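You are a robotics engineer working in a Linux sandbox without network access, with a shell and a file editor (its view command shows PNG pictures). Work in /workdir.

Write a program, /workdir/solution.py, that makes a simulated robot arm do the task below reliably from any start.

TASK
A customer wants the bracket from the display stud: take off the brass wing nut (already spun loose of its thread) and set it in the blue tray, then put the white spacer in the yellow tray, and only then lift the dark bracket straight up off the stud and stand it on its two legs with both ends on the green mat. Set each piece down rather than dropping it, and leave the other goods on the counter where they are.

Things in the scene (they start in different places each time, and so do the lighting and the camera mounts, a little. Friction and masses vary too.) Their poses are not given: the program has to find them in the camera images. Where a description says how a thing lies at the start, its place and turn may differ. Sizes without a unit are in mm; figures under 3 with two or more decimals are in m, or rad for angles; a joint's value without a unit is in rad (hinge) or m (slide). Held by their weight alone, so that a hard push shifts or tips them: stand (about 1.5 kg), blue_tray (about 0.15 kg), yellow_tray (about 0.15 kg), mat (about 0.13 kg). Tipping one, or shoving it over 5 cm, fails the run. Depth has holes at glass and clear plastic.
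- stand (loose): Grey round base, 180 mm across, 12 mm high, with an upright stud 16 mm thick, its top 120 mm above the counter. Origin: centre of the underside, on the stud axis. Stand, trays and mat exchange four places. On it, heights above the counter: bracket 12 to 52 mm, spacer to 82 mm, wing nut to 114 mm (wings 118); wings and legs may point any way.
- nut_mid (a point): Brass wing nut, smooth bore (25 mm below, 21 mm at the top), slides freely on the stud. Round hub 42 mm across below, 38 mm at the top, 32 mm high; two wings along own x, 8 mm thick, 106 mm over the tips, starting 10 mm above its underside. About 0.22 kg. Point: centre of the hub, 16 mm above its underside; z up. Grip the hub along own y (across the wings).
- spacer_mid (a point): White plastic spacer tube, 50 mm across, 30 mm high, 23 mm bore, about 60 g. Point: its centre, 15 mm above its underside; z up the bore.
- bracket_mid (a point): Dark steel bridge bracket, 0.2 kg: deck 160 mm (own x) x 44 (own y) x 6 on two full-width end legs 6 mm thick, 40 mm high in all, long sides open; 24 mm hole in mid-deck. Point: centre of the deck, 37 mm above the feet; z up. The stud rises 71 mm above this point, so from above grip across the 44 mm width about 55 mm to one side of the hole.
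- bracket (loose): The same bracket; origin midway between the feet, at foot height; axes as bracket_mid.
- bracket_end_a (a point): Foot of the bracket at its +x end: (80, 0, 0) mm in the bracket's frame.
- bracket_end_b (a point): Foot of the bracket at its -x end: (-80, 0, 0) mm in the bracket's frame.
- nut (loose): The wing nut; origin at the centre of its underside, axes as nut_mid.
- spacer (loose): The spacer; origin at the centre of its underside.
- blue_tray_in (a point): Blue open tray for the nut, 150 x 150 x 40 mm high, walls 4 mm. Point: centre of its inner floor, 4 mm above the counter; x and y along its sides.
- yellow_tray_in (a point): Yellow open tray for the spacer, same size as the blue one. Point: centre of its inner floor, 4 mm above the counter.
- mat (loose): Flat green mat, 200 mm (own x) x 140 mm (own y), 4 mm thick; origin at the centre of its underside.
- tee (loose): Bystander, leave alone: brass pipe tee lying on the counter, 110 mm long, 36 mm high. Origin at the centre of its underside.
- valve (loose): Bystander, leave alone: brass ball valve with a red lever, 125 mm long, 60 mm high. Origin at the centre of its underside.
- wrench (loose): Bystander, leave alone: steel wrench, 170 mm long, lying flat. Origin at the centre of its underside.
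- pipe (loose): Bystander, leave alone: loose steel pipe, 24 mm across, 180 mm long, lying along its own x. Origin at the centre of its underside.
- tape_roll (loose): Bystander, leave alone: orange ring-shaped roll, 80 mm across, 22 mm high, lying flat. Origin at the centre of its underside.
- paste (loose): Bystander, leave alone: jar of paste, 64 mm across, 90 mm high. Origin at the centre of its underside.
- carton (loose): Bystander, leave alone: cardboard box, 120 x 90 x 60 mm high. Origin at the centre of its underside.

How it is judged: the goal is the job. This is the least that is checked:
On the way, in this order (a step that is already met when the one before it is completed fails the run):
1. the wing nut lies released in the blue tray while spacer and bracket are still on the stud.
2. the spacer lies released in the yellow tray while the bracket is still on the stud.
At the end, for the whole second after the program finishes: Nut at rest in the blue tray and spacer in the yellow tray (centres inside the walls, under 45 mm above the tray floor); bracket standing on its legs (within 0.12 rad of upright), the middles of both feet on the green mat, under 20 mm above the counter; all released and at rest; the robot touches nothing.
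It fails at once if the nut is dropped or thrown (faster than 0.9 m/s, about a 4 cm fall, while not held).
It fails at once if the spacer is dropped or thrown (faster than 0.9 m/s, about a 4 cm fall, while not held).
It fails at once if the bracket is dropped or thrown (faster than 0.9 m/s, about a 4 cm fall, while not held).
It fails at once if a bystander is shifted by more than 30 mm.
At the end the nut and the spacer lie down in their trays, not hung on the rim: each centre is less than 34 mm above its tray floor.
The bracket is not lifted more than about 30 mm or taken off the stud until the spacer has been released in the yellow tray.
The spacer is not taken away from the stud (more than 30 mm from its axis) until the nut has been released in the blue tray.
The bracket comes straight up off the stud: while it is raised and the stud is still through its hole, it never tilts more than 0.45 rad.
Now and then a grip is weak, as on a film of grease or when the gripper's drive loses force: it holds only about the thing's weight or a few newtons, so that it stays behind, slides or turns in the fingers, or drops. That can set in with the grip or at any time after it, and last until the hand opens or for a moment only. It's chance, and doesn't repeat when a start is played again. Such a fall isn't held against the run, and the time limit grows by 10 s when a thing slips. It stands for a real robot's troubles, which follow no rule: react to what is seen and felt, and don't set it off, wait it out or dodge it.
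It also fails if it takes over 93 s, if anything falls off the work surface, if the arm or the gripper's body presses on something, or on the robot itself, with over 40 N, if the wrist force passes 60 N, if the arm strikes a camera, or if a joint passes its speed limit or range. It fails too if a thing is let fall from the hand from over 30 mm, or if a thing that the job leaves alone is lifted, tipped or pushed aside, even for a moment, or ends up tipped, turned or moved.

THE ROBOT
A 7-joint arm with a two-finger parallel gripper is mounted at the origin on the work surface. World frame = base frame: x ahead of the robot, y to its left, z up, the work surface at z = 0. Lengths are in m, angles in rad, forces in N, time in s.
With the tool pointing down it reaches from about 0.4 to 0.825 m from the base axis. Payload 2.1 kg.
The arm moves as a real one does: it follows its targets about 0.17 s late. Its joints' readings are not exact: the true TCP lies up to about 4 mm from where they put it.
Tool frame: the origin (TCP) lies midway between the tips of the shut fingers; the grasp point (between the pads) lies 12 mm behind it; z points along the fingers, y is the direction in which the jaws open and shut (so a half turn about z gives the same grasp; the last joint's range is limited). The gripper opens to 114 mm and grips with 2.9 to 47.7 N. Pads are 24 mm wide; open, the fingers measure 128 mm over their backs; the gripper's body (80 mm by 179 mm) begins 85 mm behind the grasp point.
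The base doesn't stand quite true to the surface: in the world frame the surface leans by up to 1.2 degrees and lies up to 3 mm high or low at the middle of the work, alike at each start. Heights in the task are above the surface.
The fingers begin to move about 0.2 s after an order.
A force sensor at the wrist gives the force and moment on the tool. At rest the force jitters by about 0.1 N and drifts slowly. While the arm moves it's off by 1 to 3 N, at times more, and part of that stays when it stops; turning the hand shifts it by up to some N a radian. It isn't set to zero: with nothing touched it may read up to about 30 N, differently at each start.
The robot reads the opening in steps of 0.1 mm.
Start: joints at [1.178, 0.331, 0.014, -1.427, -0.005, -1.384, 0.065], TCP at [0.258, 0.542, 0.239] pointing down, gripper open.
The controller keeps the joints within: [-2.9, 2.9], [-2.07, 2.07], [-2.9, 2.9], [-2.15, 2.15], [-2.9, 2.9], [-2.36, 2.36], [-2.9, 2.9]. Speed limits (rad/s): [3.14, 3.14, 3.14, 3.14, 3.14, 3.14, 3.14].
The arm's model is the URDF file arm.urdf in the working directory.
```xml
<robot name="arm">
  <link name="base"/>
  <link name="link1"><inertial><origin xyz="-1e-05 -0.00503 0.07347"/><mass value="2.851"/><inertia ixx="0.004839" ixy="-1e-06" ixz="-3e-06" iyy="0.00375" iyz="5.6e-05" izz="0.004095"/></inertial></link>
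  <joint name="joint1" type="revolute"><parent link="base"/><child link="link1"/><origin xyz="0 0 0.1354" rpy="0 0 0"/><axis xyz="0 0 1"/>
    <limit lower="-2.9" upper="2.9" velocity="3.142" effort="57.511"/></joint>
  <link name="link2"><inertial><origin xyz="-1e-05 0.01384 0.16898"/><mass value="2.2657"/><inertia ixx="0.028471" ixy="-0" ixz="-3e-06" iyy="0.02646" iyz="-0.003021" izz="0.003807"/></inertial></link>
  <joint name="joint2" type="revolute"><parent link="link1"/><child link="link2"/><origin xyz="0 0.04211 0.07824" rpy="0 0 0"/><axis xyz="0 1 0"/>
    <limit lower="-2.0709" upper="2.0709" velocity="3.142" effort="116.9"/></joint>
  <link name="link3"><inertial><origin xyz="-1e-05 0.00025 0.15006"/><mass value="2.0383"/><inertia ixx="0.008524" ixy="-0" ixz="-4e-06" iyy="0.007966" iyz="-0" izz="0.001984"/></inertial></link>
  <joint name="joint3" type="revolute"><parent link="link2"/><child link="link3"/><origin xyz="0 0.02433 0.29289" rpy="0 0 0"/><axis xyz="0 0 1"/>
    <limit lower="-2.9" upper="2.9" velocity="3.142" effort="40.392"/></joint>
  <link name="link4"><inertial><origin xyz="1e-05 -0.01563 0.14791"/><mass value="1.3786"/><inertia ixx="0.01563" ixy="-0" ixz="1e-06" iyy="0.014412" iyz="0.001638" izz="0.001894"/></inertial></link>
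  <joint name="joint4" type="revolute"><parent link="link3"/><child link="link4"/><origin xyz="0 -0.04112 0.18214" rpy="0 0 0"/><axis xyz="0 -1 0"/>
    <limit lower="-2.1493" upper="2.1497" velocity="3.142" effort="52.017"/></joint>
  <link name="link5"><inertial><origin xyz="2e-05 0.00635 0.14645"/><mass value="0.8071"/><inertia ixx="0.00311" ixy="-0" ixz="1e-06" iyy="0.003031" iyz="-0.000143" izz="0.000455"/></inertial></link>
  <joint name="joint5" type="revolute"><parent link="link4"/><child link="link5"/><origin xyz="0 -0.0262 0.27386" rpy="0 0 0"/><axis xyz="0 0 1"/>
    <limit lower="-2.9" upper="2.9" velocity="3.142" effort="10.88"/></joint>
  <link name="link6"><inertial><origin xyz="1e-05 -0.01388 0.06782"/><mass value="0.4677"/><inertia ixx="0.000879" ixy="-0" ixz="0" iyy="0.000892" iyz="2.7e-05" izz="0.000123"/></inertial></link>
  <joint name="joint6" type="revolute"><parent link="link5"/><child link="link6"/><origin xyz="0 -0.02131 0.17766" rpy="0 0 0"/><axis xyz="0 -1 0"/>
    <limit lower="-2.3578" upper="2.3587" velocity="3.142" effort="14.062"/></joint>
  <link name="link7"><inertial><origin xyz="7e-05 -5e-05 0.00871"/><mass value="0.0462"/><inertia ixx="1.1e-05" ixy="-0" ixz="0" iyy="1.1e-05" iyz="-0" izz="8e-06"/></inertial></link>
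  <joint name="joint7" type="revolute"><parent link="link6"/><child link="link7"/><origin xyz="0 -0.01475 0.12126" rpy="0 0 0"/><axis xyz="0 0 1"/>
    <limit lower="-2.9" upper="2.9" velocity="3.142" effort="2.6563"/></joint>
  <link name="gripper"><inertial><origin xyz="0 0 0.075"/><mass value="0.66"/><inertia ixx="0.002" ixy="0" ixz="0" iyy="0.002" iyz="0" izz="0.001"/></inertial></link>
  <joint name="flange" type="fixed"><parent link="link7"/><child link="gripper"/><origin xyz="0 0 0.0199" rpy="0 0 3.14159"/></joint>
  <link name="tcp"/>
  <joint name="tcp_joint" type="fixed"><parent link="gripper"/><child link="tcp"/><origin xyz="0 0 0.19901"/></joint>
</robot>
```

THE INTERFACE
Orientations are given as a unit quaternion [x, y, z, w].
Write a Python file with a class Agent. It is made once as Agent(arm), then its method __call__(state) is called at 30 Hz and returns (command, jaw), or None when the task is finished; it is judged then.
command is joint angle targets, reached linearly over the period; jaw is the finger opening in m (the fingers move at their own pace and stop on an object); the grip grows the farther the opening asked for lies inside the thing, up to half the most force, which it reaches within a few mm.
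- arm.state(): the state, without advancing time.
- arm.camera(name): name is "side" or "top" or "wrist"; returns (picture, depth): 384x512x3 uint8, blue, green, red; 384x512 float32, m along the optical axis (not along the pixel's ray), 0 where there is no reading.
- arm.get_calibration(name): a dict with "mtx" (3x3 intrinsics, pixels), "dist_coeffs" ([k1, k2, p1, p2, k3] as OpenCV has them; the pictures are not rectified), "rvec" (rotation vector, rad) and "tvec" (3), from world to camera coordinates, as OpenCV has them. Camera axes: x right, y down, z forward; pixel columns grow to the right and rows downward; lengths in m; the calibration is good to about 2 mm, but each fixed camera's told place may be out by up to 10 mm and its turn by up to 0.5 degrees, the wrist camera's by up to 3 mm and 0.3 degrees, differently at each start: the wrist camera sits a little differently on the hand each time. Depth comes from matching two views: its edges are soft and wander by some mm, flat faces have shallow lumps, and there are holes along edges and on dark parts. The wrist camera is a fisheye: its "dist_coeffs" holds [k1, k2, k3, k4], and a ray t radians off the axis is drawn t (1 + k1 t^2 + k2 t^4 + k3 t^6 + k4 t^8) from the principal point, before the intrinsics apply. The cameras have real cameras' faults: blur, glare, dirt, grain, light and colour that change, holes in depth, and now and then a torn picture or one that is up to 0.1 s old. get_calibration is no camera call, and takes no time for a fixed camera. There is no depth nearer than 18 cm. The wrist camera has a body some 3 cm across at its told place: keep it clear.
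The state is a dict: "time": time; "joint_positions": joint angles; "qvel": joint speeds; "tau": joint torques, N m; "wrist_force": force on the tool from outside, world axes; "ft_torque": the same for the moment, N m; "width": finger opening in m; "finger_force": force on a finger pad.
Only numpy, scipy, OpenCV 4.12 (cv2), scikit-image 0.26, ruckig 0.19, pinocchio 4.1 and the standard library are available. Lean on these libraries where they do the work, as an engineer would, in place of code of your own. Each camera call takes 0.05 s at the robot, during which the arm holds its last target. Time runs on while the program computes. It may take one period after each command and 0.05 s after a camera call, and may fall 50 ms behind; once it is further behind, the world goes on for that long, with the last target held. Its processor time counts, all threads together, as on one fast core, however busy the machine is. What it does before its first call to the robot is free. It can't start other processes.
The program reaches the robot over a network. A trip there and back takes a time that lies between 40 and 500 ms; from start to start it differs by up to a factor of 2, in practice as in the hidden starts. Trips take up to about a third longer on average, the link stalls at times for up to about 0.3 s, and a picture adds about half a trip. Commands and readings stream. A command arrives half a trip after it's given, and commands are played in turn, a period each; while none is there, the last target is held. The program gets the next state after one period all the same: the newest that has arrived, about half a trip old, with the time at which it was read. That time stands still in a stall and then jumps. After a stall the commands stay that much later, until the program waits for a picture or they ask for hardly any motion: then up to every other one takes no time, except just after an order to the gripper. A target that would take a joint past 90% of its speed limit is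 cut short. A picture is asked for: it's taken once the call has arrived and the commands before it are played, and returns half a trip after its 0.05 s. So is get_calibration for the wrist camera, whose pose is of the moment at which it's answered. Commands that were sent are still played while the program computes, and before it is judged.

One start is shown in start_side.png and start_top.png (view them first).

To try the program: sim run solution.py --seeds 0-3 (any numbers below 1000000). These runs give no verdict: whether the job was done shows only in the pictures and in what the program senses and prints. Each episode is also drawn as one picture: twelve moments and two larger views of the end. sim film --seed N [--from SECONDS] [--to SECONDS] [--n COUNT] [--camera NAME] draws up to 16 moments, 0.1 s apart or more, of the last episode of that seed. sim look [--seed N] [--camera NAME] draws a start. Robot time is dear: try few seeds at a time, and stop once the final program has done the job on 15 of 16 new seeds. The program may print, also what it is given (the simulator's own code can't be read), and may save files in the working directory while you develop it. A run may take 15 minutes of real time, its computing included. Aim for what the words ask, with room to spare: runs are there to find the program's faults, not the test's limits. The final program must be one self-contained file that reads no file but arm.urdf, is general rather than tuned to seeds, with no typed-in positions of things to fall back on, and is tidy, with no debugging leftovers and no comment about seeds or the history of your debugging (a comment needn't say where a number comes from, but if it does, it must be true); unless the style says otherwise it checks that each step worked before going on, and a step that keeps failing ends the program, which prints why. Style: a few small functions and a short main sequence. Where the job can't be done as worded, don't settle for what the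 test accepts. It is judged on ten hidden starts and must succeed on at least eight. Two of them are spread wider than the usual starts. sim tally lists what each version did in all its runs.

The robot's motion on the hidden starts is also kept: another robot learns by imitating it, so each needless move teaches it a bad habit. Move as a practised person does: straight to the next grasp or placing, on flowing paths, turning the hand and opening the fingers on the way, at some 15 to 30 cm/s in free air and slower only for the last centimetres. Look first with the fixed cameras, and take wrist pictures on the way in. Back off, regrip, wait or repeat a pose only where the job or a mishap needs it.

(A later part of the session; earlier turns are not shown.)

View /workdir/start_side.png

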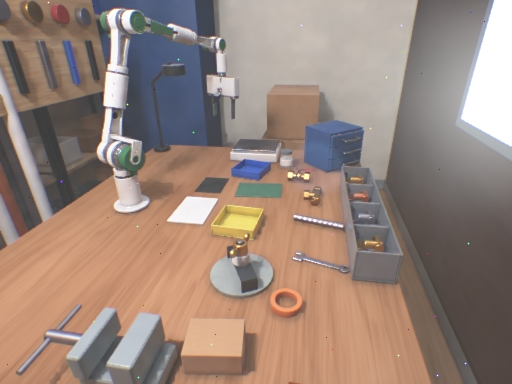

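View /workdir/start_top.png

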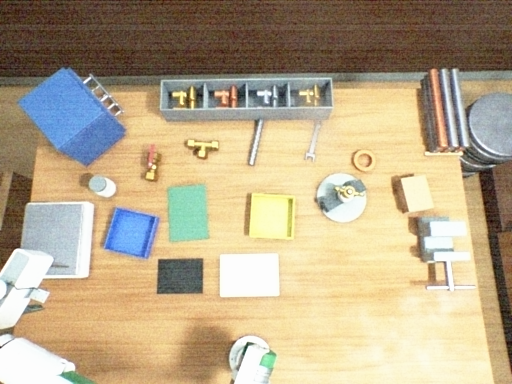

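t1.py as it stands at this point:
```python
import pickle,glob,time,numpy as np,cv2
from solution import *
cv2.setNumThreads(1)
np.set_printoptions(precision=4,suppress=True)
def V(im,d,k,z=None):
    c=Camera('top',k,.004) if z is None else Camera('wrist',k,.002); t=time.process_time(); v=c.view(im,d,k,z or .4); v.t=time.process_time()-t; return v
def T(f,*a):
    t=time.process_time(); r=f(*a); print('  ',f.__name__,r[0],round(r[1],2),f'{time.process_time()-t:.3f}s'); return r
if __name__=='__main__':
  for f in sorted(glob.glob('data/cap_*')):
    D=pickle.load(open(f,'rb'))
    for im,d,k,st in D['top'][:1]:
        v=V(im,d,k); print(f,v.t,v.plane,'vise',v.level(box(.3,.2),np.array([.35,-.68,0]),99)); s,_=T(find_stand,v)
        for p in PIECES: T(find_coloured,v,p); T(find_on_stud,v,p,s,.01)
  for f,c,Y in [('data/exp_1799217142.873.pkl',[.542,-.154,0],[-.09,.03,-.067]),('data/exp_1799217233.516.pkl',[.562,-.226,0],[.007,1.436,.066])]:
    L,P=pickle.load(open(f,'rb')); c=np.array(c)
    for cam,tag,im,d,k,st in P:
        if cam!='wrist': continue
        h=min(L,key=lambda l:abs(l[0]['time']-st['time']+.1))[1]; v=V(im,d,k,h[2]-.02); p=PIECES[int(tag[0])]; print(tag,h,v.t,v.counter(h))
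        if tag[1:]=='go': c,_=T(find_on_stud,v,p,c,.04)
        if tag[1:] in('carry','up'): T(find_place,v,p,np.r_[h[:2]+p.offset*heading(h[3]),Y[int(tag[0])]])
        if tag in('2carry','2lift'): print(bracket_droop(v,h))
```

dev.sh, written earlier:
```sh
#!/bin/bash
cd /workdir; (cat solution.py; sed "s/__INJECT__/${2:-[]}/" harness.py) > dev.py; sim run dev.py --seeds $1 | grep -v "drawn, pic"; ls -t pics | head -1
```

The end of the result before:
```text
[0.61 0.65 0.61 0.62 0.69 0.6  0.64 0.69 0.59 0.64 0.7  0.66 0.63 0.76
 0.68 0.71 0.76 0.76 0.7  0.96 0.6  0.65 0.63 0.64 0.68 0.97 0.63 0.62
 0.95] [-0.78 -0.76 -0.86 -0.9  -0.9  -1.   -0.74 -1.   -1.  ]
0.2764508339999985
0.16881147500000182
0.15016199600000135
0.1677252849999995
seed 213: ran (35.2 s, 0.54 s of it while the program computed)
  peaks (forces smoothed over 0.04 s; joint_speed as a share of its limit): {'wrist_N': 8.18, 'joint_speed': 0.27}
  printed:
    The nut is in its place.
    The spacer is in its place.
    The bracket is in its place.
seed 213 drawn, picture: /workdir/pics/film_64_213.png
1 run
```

```bash
cd /workdir && sim run solution.py --seeds 300-303 | grep -v drawn; sim run solution.py --seeds 304-307 | grep -v drawn
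cat > mont.py <<'E'
import sys,glob,os,cv2,numpy as np
o=[]
for s in sys.argv[1:]:
    im=cv2.imread(max(glob.glob(f'pics/film_*_{s}.png'),key=os.path.getmtime))[675:].copy()
    cv2.putText(im,s,(10,60),0,1.2,(0,255,255),3); o.append(cv2.resize(im,None,fx=.8,fy=.8,interpolation=cv2.INTER_AREA))
if len(o)%2: o.append(o[0]*0)
cv2.imwrite('m.png',np.vstack([np.hstack(o[i:i+2]) for i in range(0,len(o),2)]))
E
python mont.py 213 300 301 302 303 304 305 306 307
```

View /workdir/m.png

```text
seed 300: ran (35.47 s, 0.47 s of it while the program computed)
  peaks (forces smoothed over 0.04 s; joint_speed as a share of its limit): {'wrist_N': 8.67, 'joint_speed': 0.2}
  printed:
    The nut is in its place.
    The spacer is in its place.
    The bracket is in its place.
seed 301: ran (31.74 s, 0.65 s of it while the program computed)
  peaks (forces smoothed over 0.04 s; joint_speed as a share of its limit): {'wrist_N': 9.29, 'joint_speed': 0.57}
  printed:
    The nut is in its place.
    The spacer is in its place.
    The bracket is in its place.
seed 302: ran (33.29 s, 0.44 s of it while the program computed)
  peaks (forces smoothed over 0.04 s; joint_speed as a share of its limit): {'wrist_N': 10.02, 'joint_speed': 0.34}
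  printed:
    The nut is in its place.
    The spacer is in its place.
    The bracket is in its place.
seed 303: ran (34.61 s, 0.42 s of it while the program computed)
  peaks (forces smoothed over 0.04 s; joint_speed as a share of its limit): {'wrist_N': 12.34, 'joint_speed': 0.46}
  printed:
    The nut is in its place.
    The spacer is in its place.
    The bracket is in its place.
4 run
seed 304: ran (33.82 s, 0.5 s of it while the program computed)
  peaks (forces smoothed over 0.04 s; joint_speed as a share of its limit): {'wrist_N': 7.83, 'joint_speed': 0.41}
  printed:
    The nut is in its place.
    The spacer is in its place.
    The bracket is in its place.
seed 305: ran (32.11 s, 0.47 s of it while the program computed)
  peaks (forces smoothed over 0.04 s; joint_speed as a share of its limit): {'wrist_N': 8.12, 'joint_speed': 0.39}
  printed:
    The nut is in its place.
    The spacer is in its place.
    The bracket is in its place.
seed 306: ran (36.88 s, 0.52 s of it while the program computed)
  peaks (forces smoothed over 0.04 s; joint_speed as a share of its limit): {'wrist_N': 11.88, 'joint_speed': 0.36}
  printed:
    The nut is in its place.
    The spacer is in its place.
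    The bracket is in its place.
seed 307: ran (46.14 s, 0.66 s of it while the program computed)
  peaks (forces smoothed over 0.04 s; joint_speed as a share of its limit): {'wrist_N': 14.42, 'joint_speed': 0.39}
  printed:
    The nut is in its place.
    The spacer is in its place.
    The bracket did not come up properly.
    The bracket did not come up properly.
    The bracket is in its place.
4 run
```

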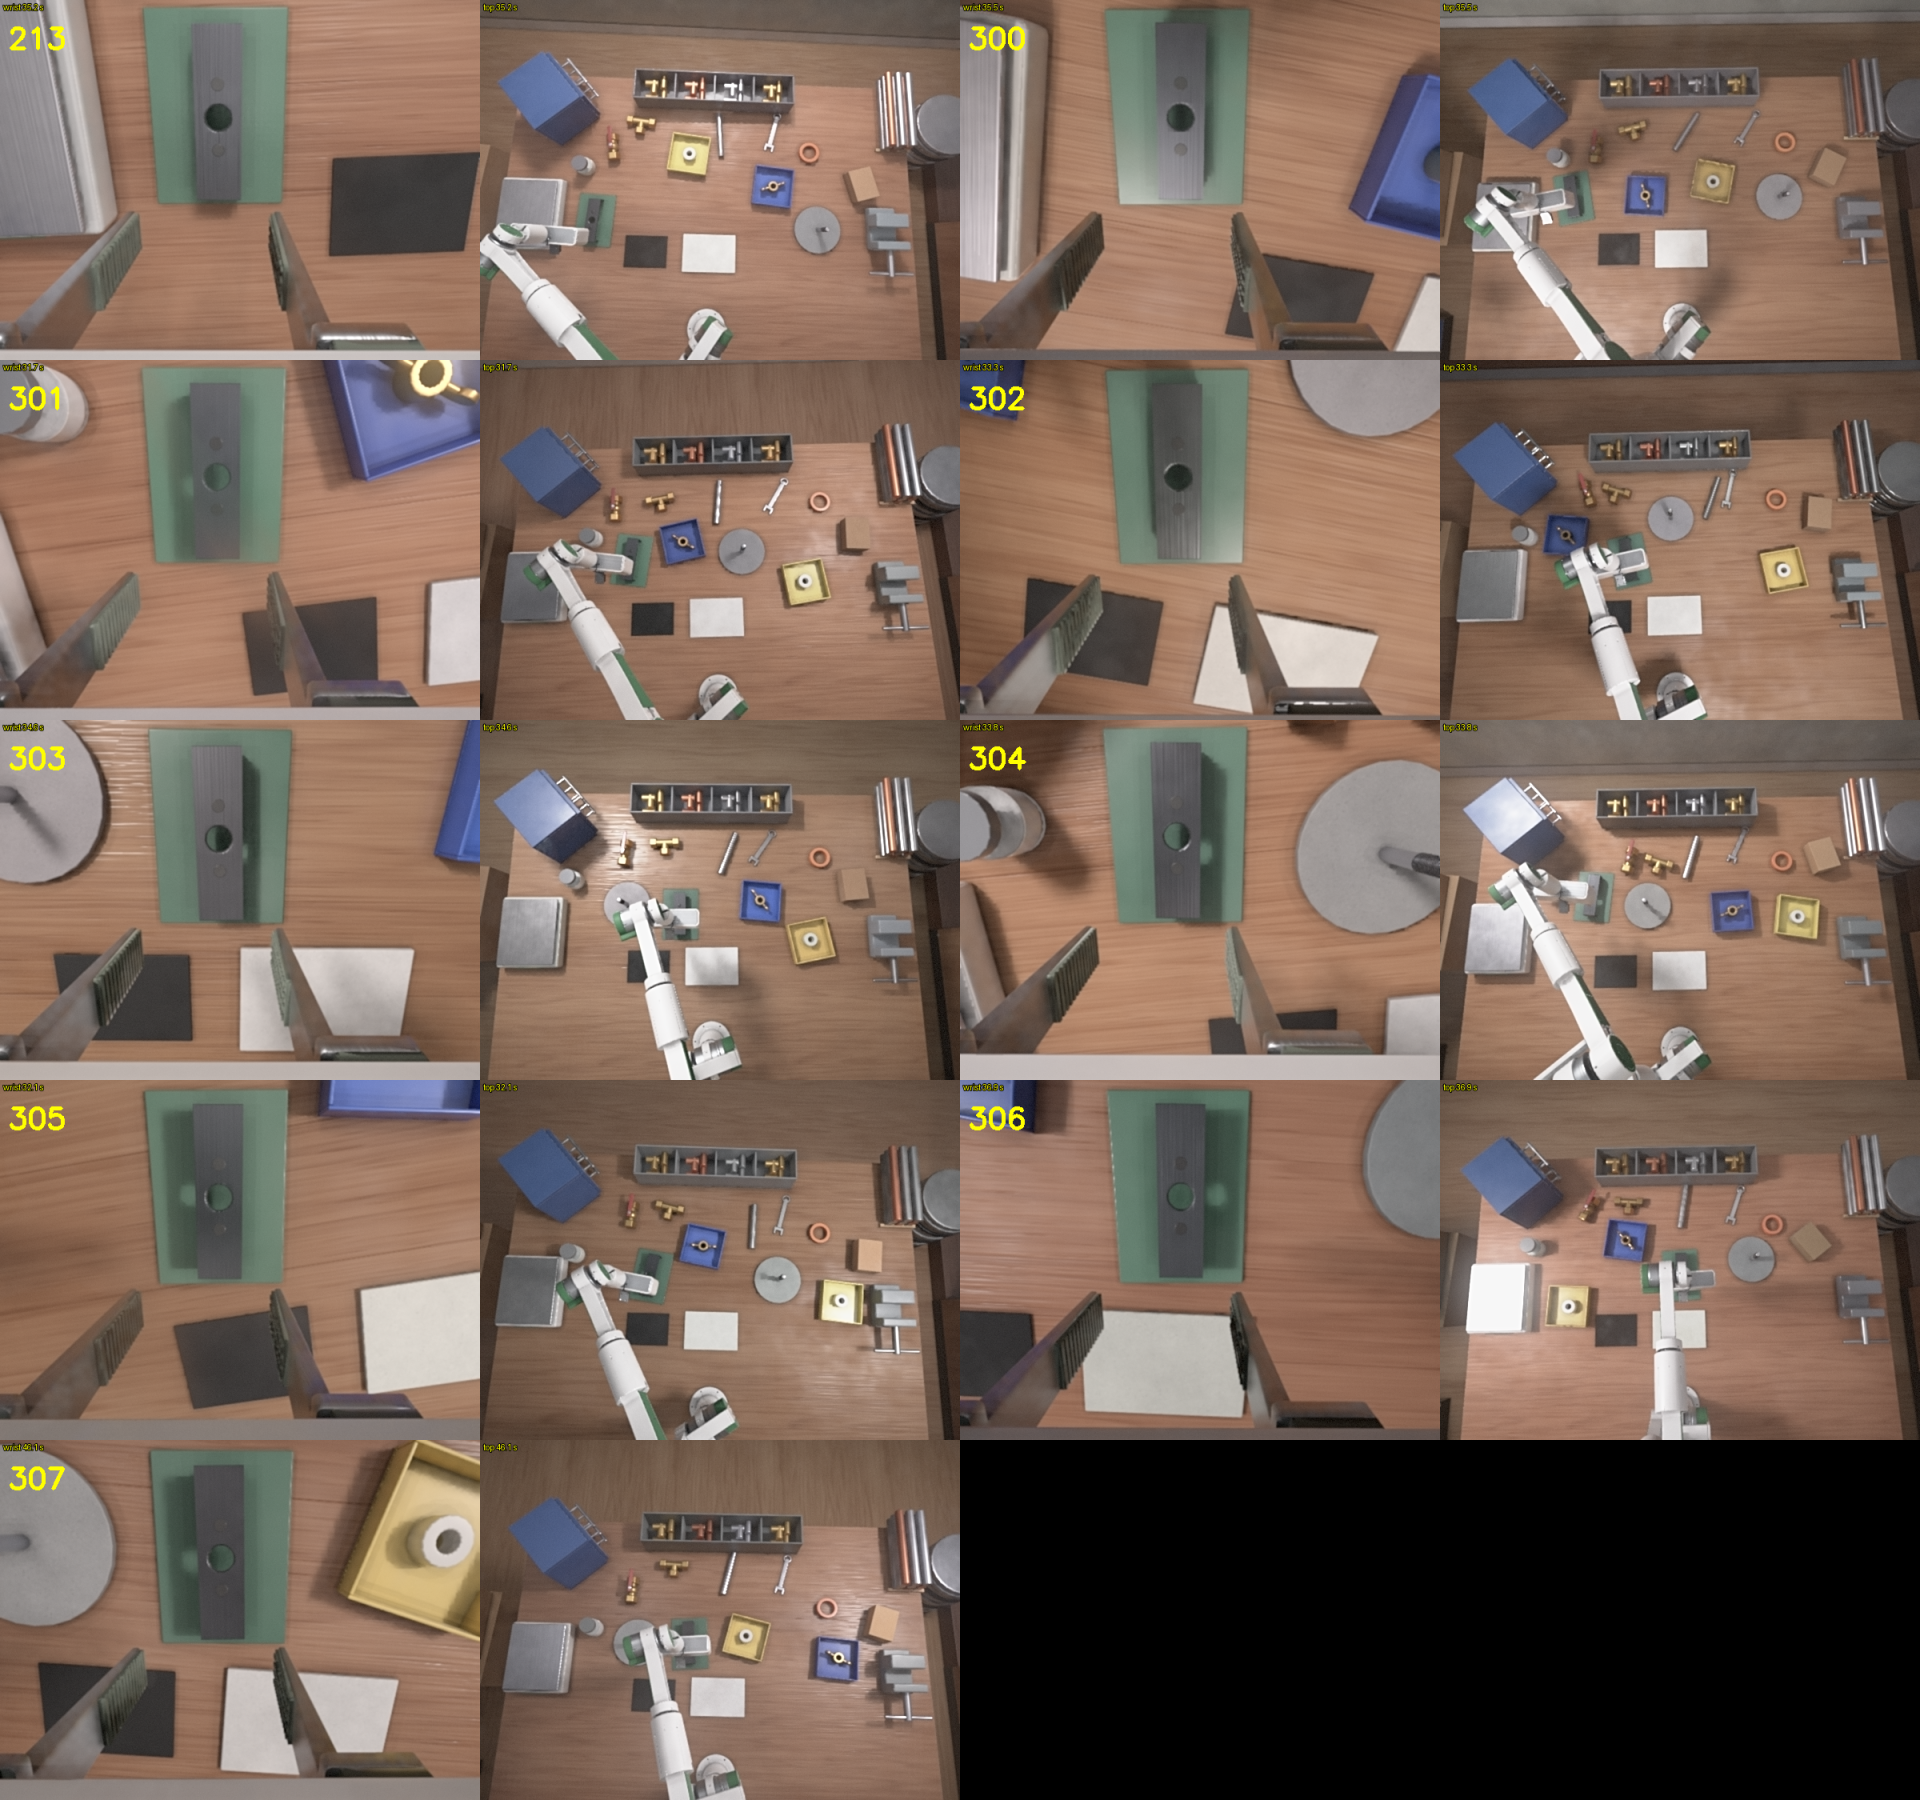

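```bash
cd /workdir && sim film --seed 307 --from 23 --to 39 --n 16 --camera wrist; sim tally solution.py | tail -20
```

```text
picture: /workdir/pics/part_3_307.png
versions 1-4: 13 runs
version 5, dev.py: 3 runs, on seeds 15-17; peak wrist force 10 N, highest fall 135 mm, largest shift of a thing to be left alone 0 mm
version 6, dev.py: 4 runs, on seeds 18-21; peak wrist force 11 N, highest fall 96 mm, largest shift of a thing to be left alone 0 mm
version 7, dev.py: 4 runs, on seeds 22-25; peak wrist force 9 N, highest fall 115 mm, largest shift of a thing to be left alone 4 mm
version 8, dev.py: 8 runs, on seeds 100-107; peak wrist force 13 N, highest fall 0 mm, largest shift of a thing to be left alone 0 mm
version 9, dev.py: 4 runs, on seeds 26-29; peak wrist force 13 N, highest fall 146 mm, largest shift of a thing to be left alone 15 mm
version 10, dev.py: 2 runs, on seeds 30-31; peak wrist force 10 N, highest fall 0 mm, largest shift of a thing to be left alone 0 mm
version 11, dev.py: 2 runs, on seeds 32-33; peak wrist force 12 N, highest fall 6 mm, largest shift of a thing to be left alone 0 mm
version 12, dev.py: 3 runs, on seeds 34-36; peak wrist force 31 N, highest fall 0 mm, largest shift of a thing to be left alone 0 mm
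version 13, dev.py: 3 runs, on seeds 35,37-38; peak wrist force 48 N, highest fall 22 mm, largest shift of a thing to be left alone 0 mm
version 14, solution.py: 16 runs, on seeds 200-215; peak wrist force 12 N, highest fall 0 mm, largest shift of a thing to be left alone 0 mm
version 15, cap2.py: 1 runs, on seeds 213; peak wrist force 0 N, highest fall 0 mm, largest shift of a thing to be left alone 0 mm
version 16, solution.py as it stands: 9 runs, on seeds 213,300-307; peak wrist force 14 N, highest fall 0 mm, largest shift of a thing to be left alone 0 mm
```

View /workdir/pics/part_3_307.png

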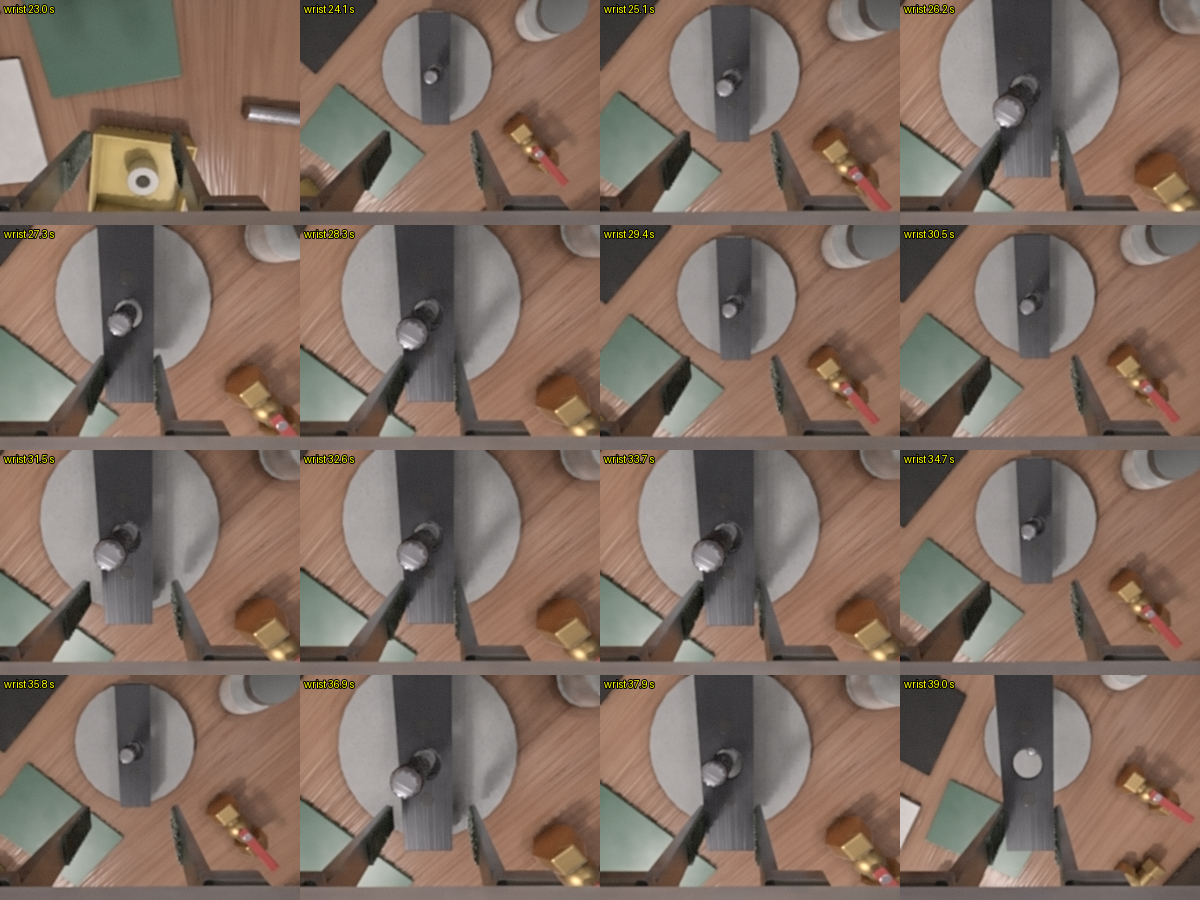

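```bash
cd /workdir && sim film --seed 307 --from 26.4 --to 28.2 --n 16 --camera wrist; sim film --seed 307 --from 32.0 --to 33.8 --n 16 --camera wrist; ls -t pics | head -3
```

```text
picture: /workdir/pics/part_4_307.png
picture: /workdir/pics/part_5_307.png
part_5_307.png
part_4_307.png
part_3_307.png
```

View /workdir/pics/part_4_307.png

View /workdir/pics/part_5_307.png

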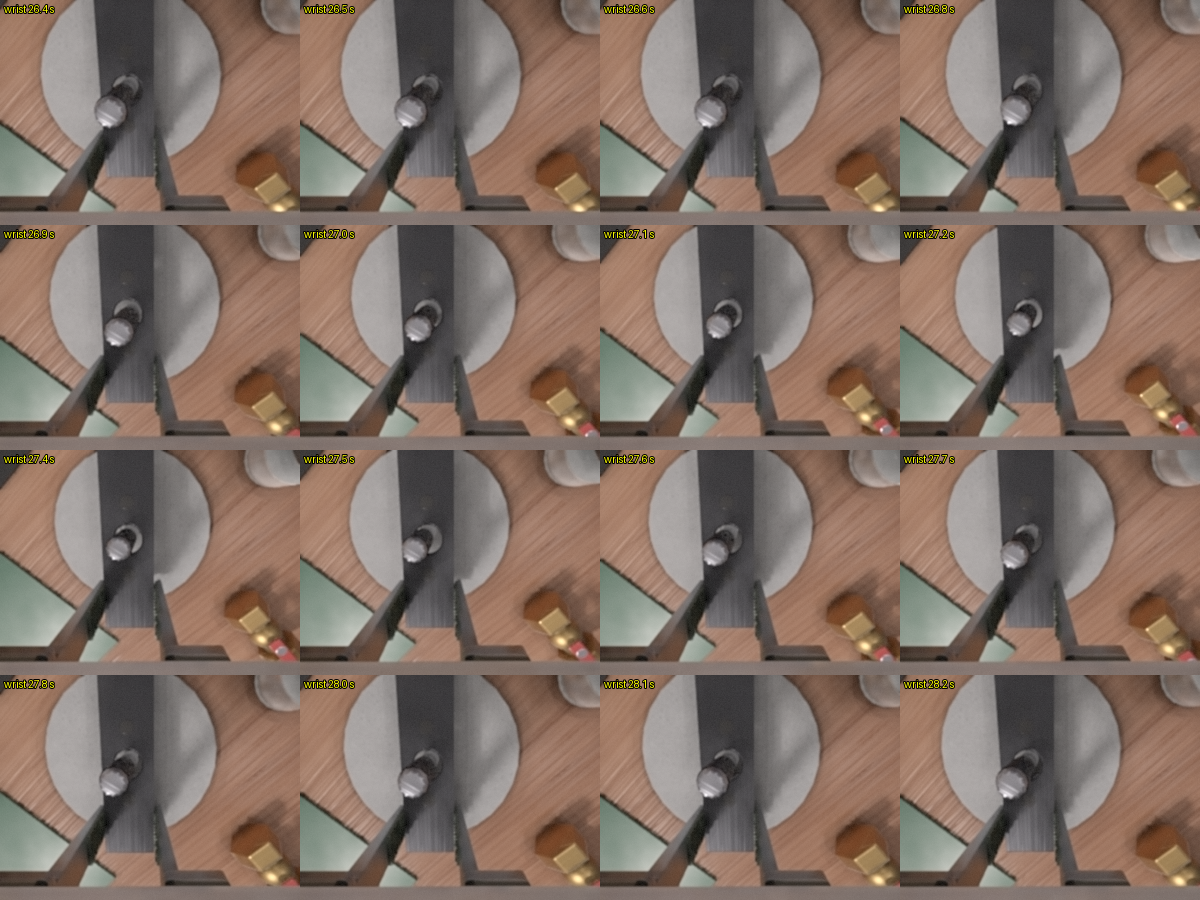

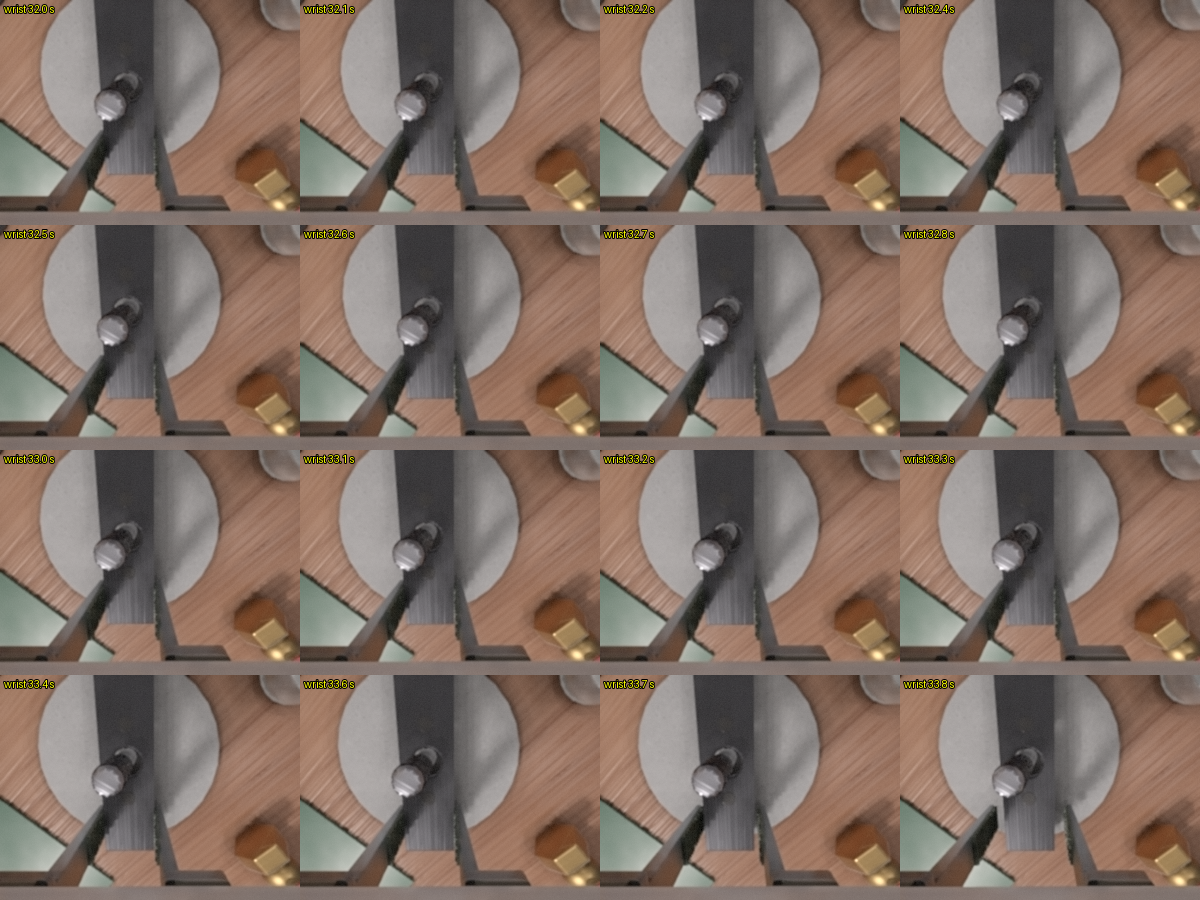

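```bash
cd /workdir && ./dev.sh 307; cat > t18.py <<'E'
from t1 import *
fs=sorted(glob.glob('data/run_*'))
L,P=pickle.load(open(fs[-1],'rb'))
for i,(st,o,j,tag,h) in enumerate(L):
    if tag in('b:grip',): f0=np.r_[st['wrist_force'],st['ft_torque']] if st['finger_force']<.5 else f0; z=h[2]
    if tag.startswith('b:') and tag[2:] in('grip','lift','move_z','touch_down') and 'f0' in dir() and h[2]-z<.06 and i%2==0 and st['time']<36:
        c=np.r_[st['wrist_force'],st['ft_torque']]-f0
        print(f"{st['time']:.2f} {tag} dz {1000*(h[2]-z):.1f} ff {st['finger_force']:.1f} w {1000*st['width']:.1f} F",c[:3].round(1),'M',round(c[3:5]@heading(o[3]+np.pi/2),3))
E
python t18.py | head -120
```

```text
seed 307: ran (35.41 s, 0.46 s of it while the program computed)
  peaks (forces smoothed over 0.04 s; joint_speed as a share of its limit): {'wrist_N': 11.58, 'joint_speed': 0.39}
  printed:
    The nut is in its place.
    The spacer is in its place.
    The bracket is in its place.
    data/run_1799226027.42.pkl
1 run
film_73_307.png
25.68 b:grip dz 0.0 ff 0.0 w 76.0 F [0. 0. 0.] M 0.0
25.74 b:grip dz 0.0 ff 0.0 w 76.0 F [0. 0. 0.] M 0.0
25.80 b:grip dz 0.0 ff 0.0 w 76.0 F [0. 0. 0.] M 0.0
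25.87 b:grip dz 0.0 ff 0.0 w 76.0 F [0. 0. 0.] M 0.0
25.93 b:grip dz 0.0 ff 0.0 w 76.0 F [0. 0. 0.] M 0.0
26.01 b:grip dz 0.0 ff 0.0 w 71.4 F [0. 0. 0.] M 0.0
26.07 b:grip dz 0.0 ff 0.0 w 64.5 F [0. 0. 0.] M 0.0
26.13 b:grip dz 0.0 ff 0.0 w 55.9 F [0. 0. 0.] M 0.0
26.20 b:grip dz 0.0 ff 0.0 w 47.0 F [0. 0. 0.] M 0.0
26.27 b:lift dz -0.0 ff 23.8 w 43.7 F [-0.2  0.2 -0.3] M -0.031
26.33 b:lift dz -0.0 ff 23.8 w 43.7 F [-0.3  0.3 -0.5] M -0.053
26.41 b:lift dz -0.0 ff 23.8 w 43.7 F [-0.3  0.2 -0.4] M -0.055
26.47 b:lift dz -0.0 ff 23.8 w 43.7 F [-0.4  0.4 -0.4] M -0.049
26.53 b:lift dz -0.0 ff 23.8 w 43.7 F [-0.4  0.3 -0.4] M -0.059
26.61 b:lift dz -0.0 ff 23.8 w 43.7 F [-0.3  0.4 -0.5] M -0.049
26.67 b:lift dz 0.4 ff 23.8 w 43.7 F [-0.2  0.2 -2.2] M -0.032
26.74 b:lift dz 2.9 ff 23.8 w 43.7 F [-0.6  0.4 -2.1] M 0.073
26.81 b:lift dz 6.7 ff 23.8 w 43.7 F [-0.1  0.5 -2.6] M 0.085
26.88 b:lift dz 11.8 ff 23.8 w 43.7 F [-0.   0.3 -1.9] M 0.062
26.93 b:lift dz 16.6 ff 23.8 w 43.7 F [-0.3  0.7 -2.5] M 0.058
27.00 b:lift dz 21.9 ff 23.8 w 43.7 F [ 0.1  0.6 -2.2] M 0.06
27.07 b:lift dz 27.1 ff 23.8 w 43.7 F [-0.5  0.8 -2.5] M 0.06
27.13 b:lift dz 31.9 ff 23.8 w 43.7 F [ 0.2  0.3 -2.1] M 0.061
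27.20 b:lift dz 36.7 ff 23.8 w 43.7 F [-0.4  0.4 -2.7] M 0.063
27.27 b:lift dz 41.9 ff 23.8 w 43.7 F [ 0.1  0.5 -2.6] M 0.064
27.33 b:lift dz 48.1 ff 23.8 w 43.7 F [-0.3  0.7 -3.3] M 0.072
27.41 b:lift dz 57.0 ff 23.8 w 43.7 F [ 0.5  0.4 -2.9] M 0.075
31.03 b:touch_down dz 53.1 ff 23.8 w 43.7 F [ 5.   0.9 -2.2] M 0.27
31.09 b:touch_down dz 43.9 ff 23.8 w 43.7 F [ 4.7  0.5 -2.4] M 0.268
31.17 b:touch_down dz 32.8 ff 23.8 w 43.7 F [ 4.1  1.  -2.3] M 0.273
31.23 b:touch_down dz 25.4 ff 23.8 w 43.7 F [ 5.1  0.4 -2. ] M 0.272
31.29 b:touch_down dz 18.5 ff 23.8 w 43.7 F [ 4.4  0.8 -2.5] M 0.272
31.36 b:touch_down dz 13.2 ff 23.8 w 43.7 F [ 4.6  1.4 -2.5] M 0.286
31.43 b:touch_down dz 8.8 ff 23.8 w 43.7 F [ 5.   0.8 -2.4] M 0.272
31.49 b:touch_down dz 5.9 ff 23.8 w 43.7 F [ 5.6  0.9 -1.9] M 0.273
31.56 b:touch_down dz 2.8 ff 23.8 w 43.7 F [ 4.9  0.8 -2.3] M 0.275
31.62 b:touch_down dz -0.0 ff 23.8 w 43.7 F [ 4.9  1.  -2.2] M 0.263
31.69 b:touch_down dz -2.6 ff 23.8 w 43.7 F [ 4.7  1.1 -2.4] M 0.269
31.77 b:touch_down dz -4.9 ff 23.8 w 43.7 F [ 4.9  0.7 -2.6] M 0.274
31.82 b:touch_down dz -6.3 ff 23.8 w 43.7 F [ 4.9  1.1 -2.4] M 0.273
31.89 b:touch_down dz -7.6 ff 23.8 w 43.7 F [ 5.   1.  -2.2] M 0.269
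31.97 b:touch_down dz -8.8 ff 23.8 w 43.7 F [ 4.5  0.9 -2.1] M 0.25
32.02 b:touch_down dz -9.6 ff 23.8 w 43.7 F [ 4.5  1.  -1.2] M 0.2
```

```bash
cd /workdir && cat > t19.py <<'E'
from t1 import *
for f in sorted(glob.glob('data/run_*')):
    L,P=pickle.load(open(f,'rb')); tags=[l[3] for l in L]
    F=np.array([np.r_[l[0]['wrist_force'],l[0]['ft_torque']] for l in L])
    starts=[i for i in range(1,len(L)) if tags[i]=='b:grip' and tags[i-1]!='b:grip' and tags[i-1]!='b:release']
    for s in starts[:1]:
        u=np.median(F[s+9:s+13],0); z=L[s][4][2]; r=[]; weak=False
        for i in range(s+13,min(s+90,len(L))):
            dz=L[i][4][2]-z
            if dz>.05 or tags[i] in('b:touch_down','b:release'): break
            weak|= L[i][2]>SHUT or (dz>.001 and L[i][0]['finger_force']<15)
            if dz>.014:
                c=np.median(F[i-6:i+1],0)-u; r.append((c[3:5]@heading(L[i][1][3]+np.pi/2),-c[2]))
        if r: print(f[-10:],'weak' if weak else '    ','moment min %.3f med %.3f  weight min %.2f med %.2f'%(np.min(r,0)[0],np.median(r,0)[0],np.min(r,0)[1],np.median(r,0)[1]))
E
python t19.py
```

```text
477.81.pkl      moment min 0.103 med 0.115  weight min 1.99 med 2.03
489.09.pkl      moment min 0.101 med 0.114  weight min 2.54 med 2.59
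500.94.pkl      moment min 0.082 med 0.091  weight min 1.80 med 1.93
504.18.pkl      moment min 0.068 med 0.076  weight min 1.88 med 2.11
487.87.pkl weak moment min 0.051 med 0.075  weight min 1.75 med 1.94
501.29.pkl weak moment min 0.044 med 0.100  weight min 2.37 med 2.61
556.98.pkl weak moment min 0.090 med 0.095  weight min 2.32 med 2.49
579.06.pkl weak moment min 0.112 med 0.118  weight min 1.94 med 2.02
922.91.pkl weak moment min -0.560 med -0.114  weight min 1.83 med 2.00
001.32.pkl weak moment min 0.002 med 0.004  weight min 1.85 med 2.04
466.52.pkl      moment min 0.114 med 0.117  weight min 2.69 med 2.75
476.51.pkl      moment min 0.105 med 0.110  weight min 2.47 med 2.53
483.81.pkl      moment min 0.113 med 0.117  weight min 2.28 med 2.39
693.99.pkl      moment min 0.079 med 0.094  weight min 1.65 med 2.11
711.74.pkl      moment min 0.114 med 0.120  weight min 2.43 med 2.52
868.68.pkl      moment min 0.067 med 0.077  weight min 1.80 med 2.18
335.39.pkl      moment min 0.080 med 0.095  weight min 2.00 med 2.05
382.96.pkl      moment min 0.122 med 0.124  weight min 2.20 med 2.49
436.50.pkl      moment min 0.076 med 0.117  weight min 2.29 med 2.41
466.26.pkl      moment min 0.109 med 0.119  weight min 2.81 med 2.94
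713.68.pkl      moment min 0.114 med 0.120  weight min 2.60 med 2.71
793.37.pkl      moment min 0.112 med 0.114  weight min 2.34 med 2.70
022.94.pkl      moment min 0.082 med 0.084  weight min 1.52 med 1.82
037.37.pkl      moment min 0.095 med 0.112  weight min 2.65 med 2.83
263.14.pkl      moment min 0.086 med 0.092  weight min 1.75 med 1.84
304.18.pkl      moment min 0.083 med 0.094  weight min 2.09 med 2.28
333.49.pkl      moment min 0.090 med 0.119  weight min 2.05 med 2.06
519.87.pkl      moment min 0.103 med 0.112  weight min 2.45 med 2.56
521.83.pkl      moment min 0.081 med 0.111  weight min 2.32 med 2.39
522.50.pkl      moment min 0.080 med 0.082  weight min 1.72 med 1.81
027.42.pkl      moment min 0.091 med 0.098  weight min 1.88 med 2.02
```

```bash
cd /workdir && sim run solution.py --seeds 308-311 | grep -v drawn; sim run solution.py --seeds 312-315 | grep -v drawn; python mont.py 308 309 310 311 312 313 314 315; sim tally solution.py | tail -3
```

View /workdir/m.png

```text
seed 308: ran (32.6 s, 0.52 s of it while the program computed)
  peaks (forces smoothed over 0.04 s; joint_speed as a share of its limit): {'wrist_N': 10.29, 'joint_speed': 0.52}
  printed:
    The nut is in its place.
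    The spacer is in its place.
    The bracket is in its place.
seed 309: ran (30.82 s, 0.48 s of it while the program computed)
  peaks (forces smoothed over 0.04 s; joint_speed as a share of its limit): {'wrist_N': 10.53, 'joint_speed': 0.4}
  printed:
    The nut is in its place.
    The spacer is in its place.
    The bracket is in its place.
seed 310: ran (37.08 s, 0.39 s of it while the program computed)
  peaks (forces smoothed over 0.04 s; joint_speed as a share of its limit): {'wrist_N': 6.53, 'joint_speed': 0.28}
  printed:
    The nut is in its place.
    The spacer did not come up properly.
    The spacer is in its place.
    The bracket is in its place.
seed 311: ran (33.84 s, 0.41 s of it while the program computed)
  peaks (forces smoothed over 0.04 s; joint_speed as a share of its limit): {'wrist_N': 7.78, 'joint_speed': 0.33}
  printed:
    The nut is in its place.
    The spacer is in its place.
    The bracket is in its place.
4 run
seed 312: ran (34.28 s, 0.48 s of it while the program computed)
  peaks (forces smoothed over 0.04 s; joint_speed as a share of its limit): {'wrist_N': 7.59, 'joint_speed': 0.28}
  printed:
    The nut is in its place.
    The spacer is in its place.
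    The bracket is in its place.
seed 313: ran (34.42 s, 0.43 s of it while the program computed)
  peaks (forces smoothed over 0.04 s; joint_speed as a share of its limit): {'wrist_N': 7.83, 'joint_speed': 0.34}
  printed:
    The nut is in its place.
    The spacer is in its place.
    The bracket is in its place.
seed 314: ran (36.91 s, 0.48 s of it while the program computed)
  peaks (forces smoothed over 0.04 s; joint_speed as a share of its limit): {'wrist_N': 4.57, 'joint_speed': 0.41}
  printed:
    The nut slipped out of the hand.
    The nut is in its place.
    The spacer is in its place.
    The bracket is in its place.
seed 315: ran (34.93 s, 0.44 s of it while the program computed)
  peaks (forces smoothed over 0.04 s; joint_speed as a share of its limit): {'wrist_N': 9.09, 'joint_speed': 0.2}
  printed:
    The nut is in its place.
    The spacer is in its place.
    The bracket is in its place.
4 run
version 15, cap2.py: 1 runs, on seeds 213; peak wrist force 0 N, highest fall 0 mm, largest shift of a thing to be left alone 0 mm
version 16, solution.py as it stands: 17 runs, on seeds 213,300-315; peak wrist force 14 N, highest fall 0 mm, largest shift of a thing to be left alone 0 mm
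version 17, dev.py: 1 runs, on seeds 307; peak wrist force 12 N, highest fall 0 mm, largest shift of a thing to be left alone 0 mm
```

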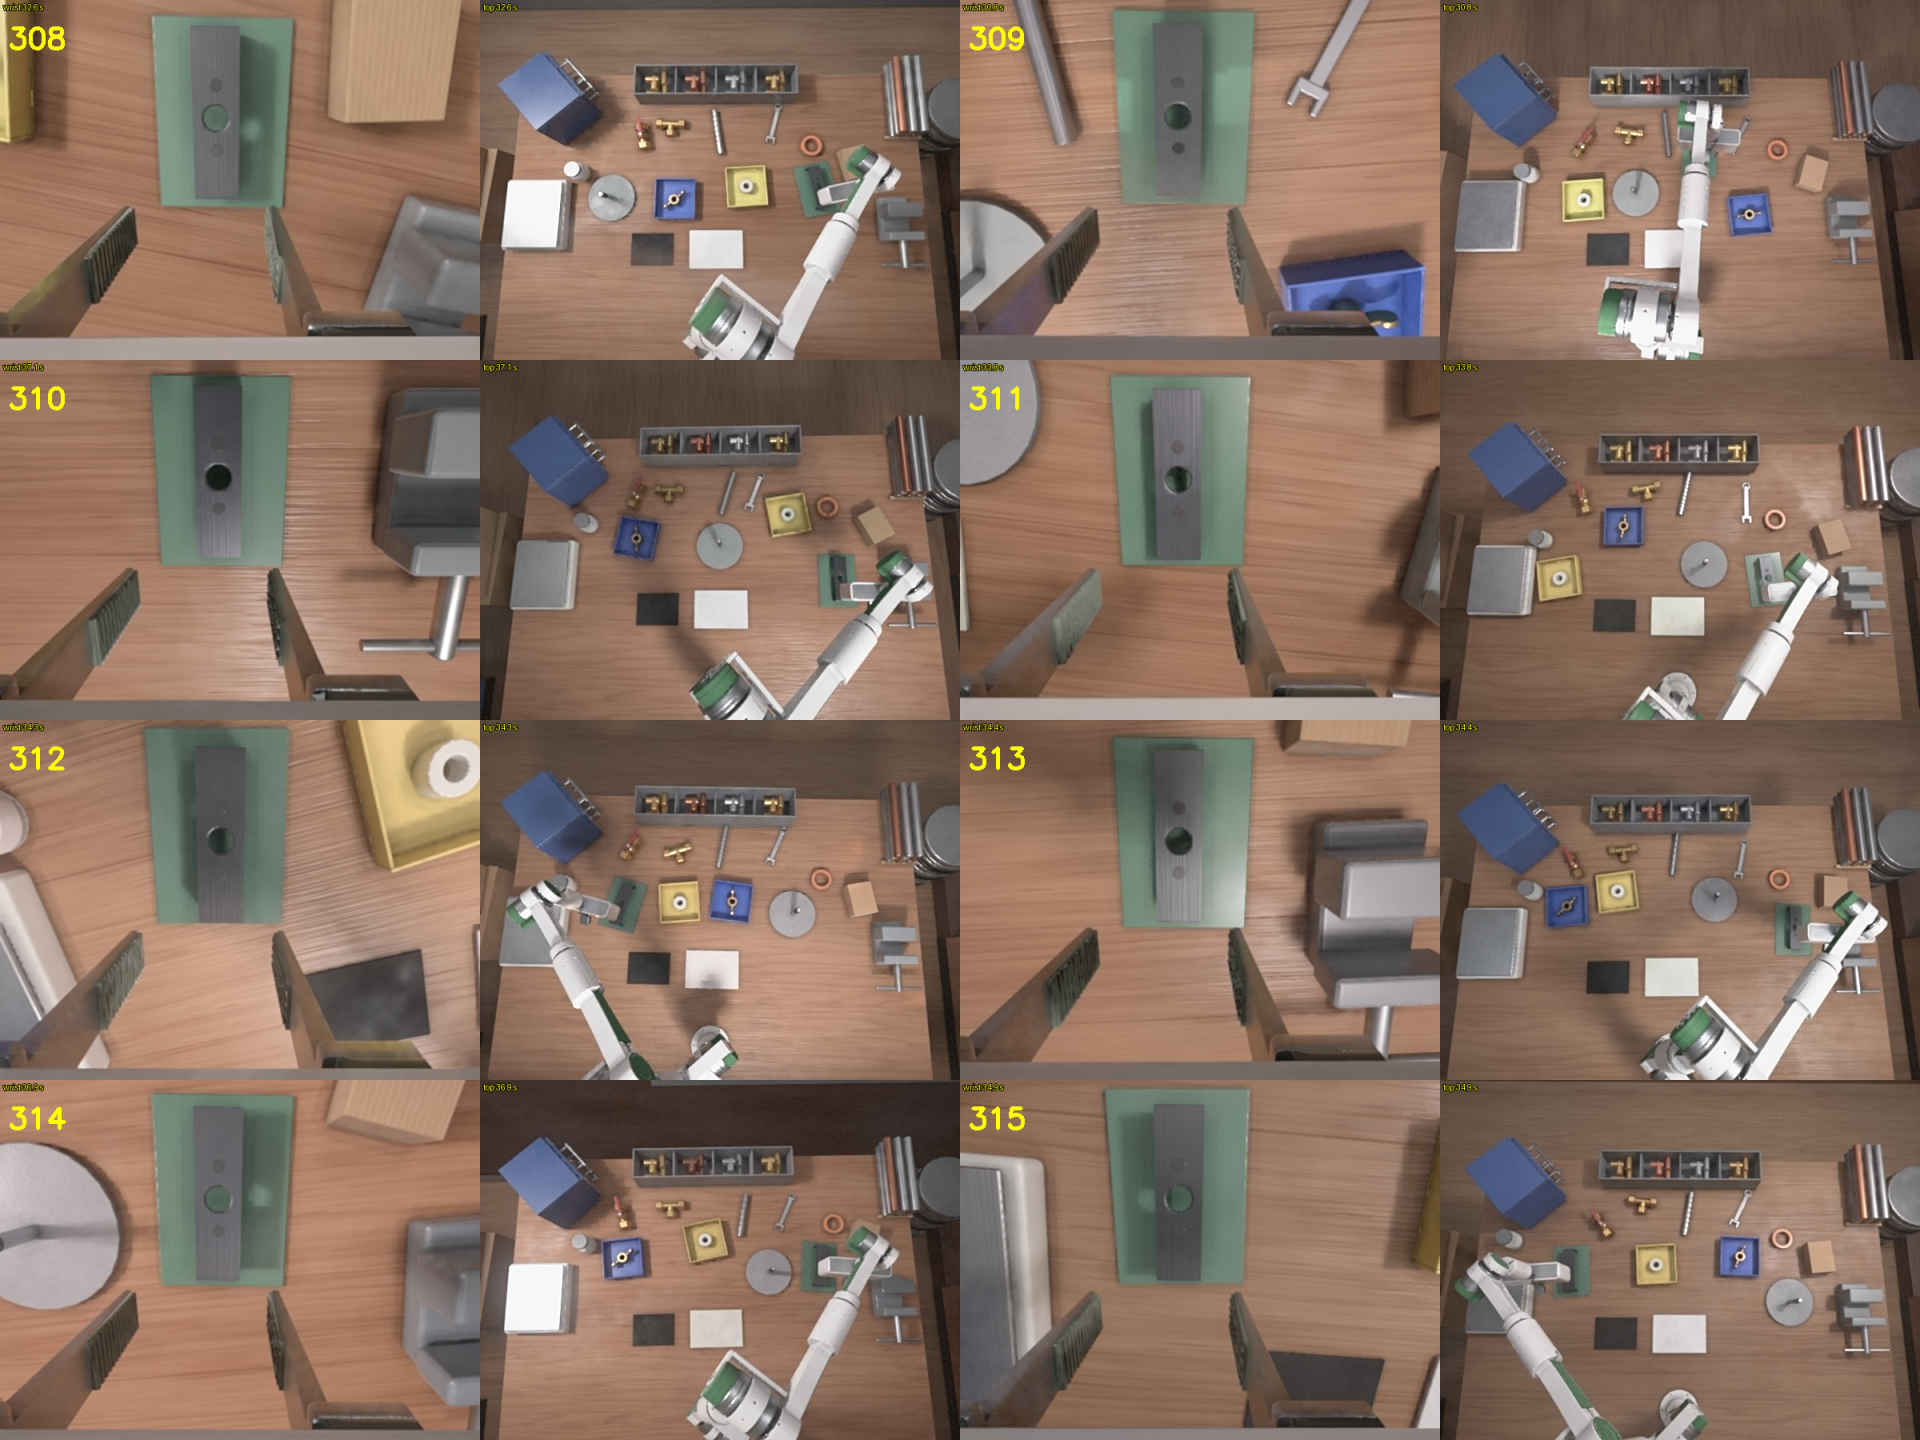

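```bash
cd /workdir && sim film --seed 314 --from 4 --to 13 --n 16 --camera wrist; cp pics/$(ls -t pics | head -1) m2.png; awk 'length>100' solution.py; wc -l solution.py; grep -n -i -E "seed|debug|pickle|open\(|imwrite|TODO" solution.py; grep -n "print(" solution.py
```

View /workdir/m2.png

```text
picture: /workdir/pics/part_6_314.png
689 solution.py
666:            print(f"The {piece.name} {what}.")
674:        print(f"The {piece.name} is in its place.")
688:            print("Stopped:", why)
```

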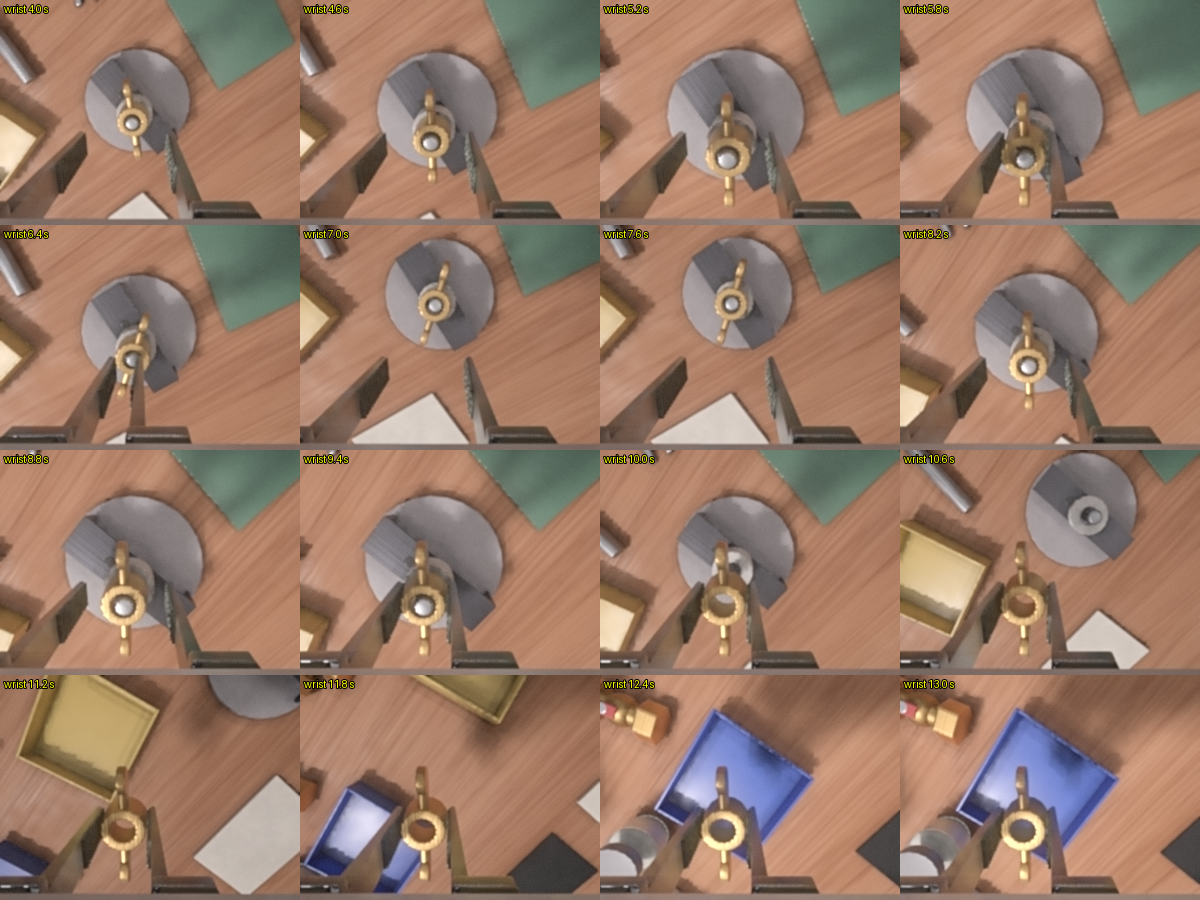

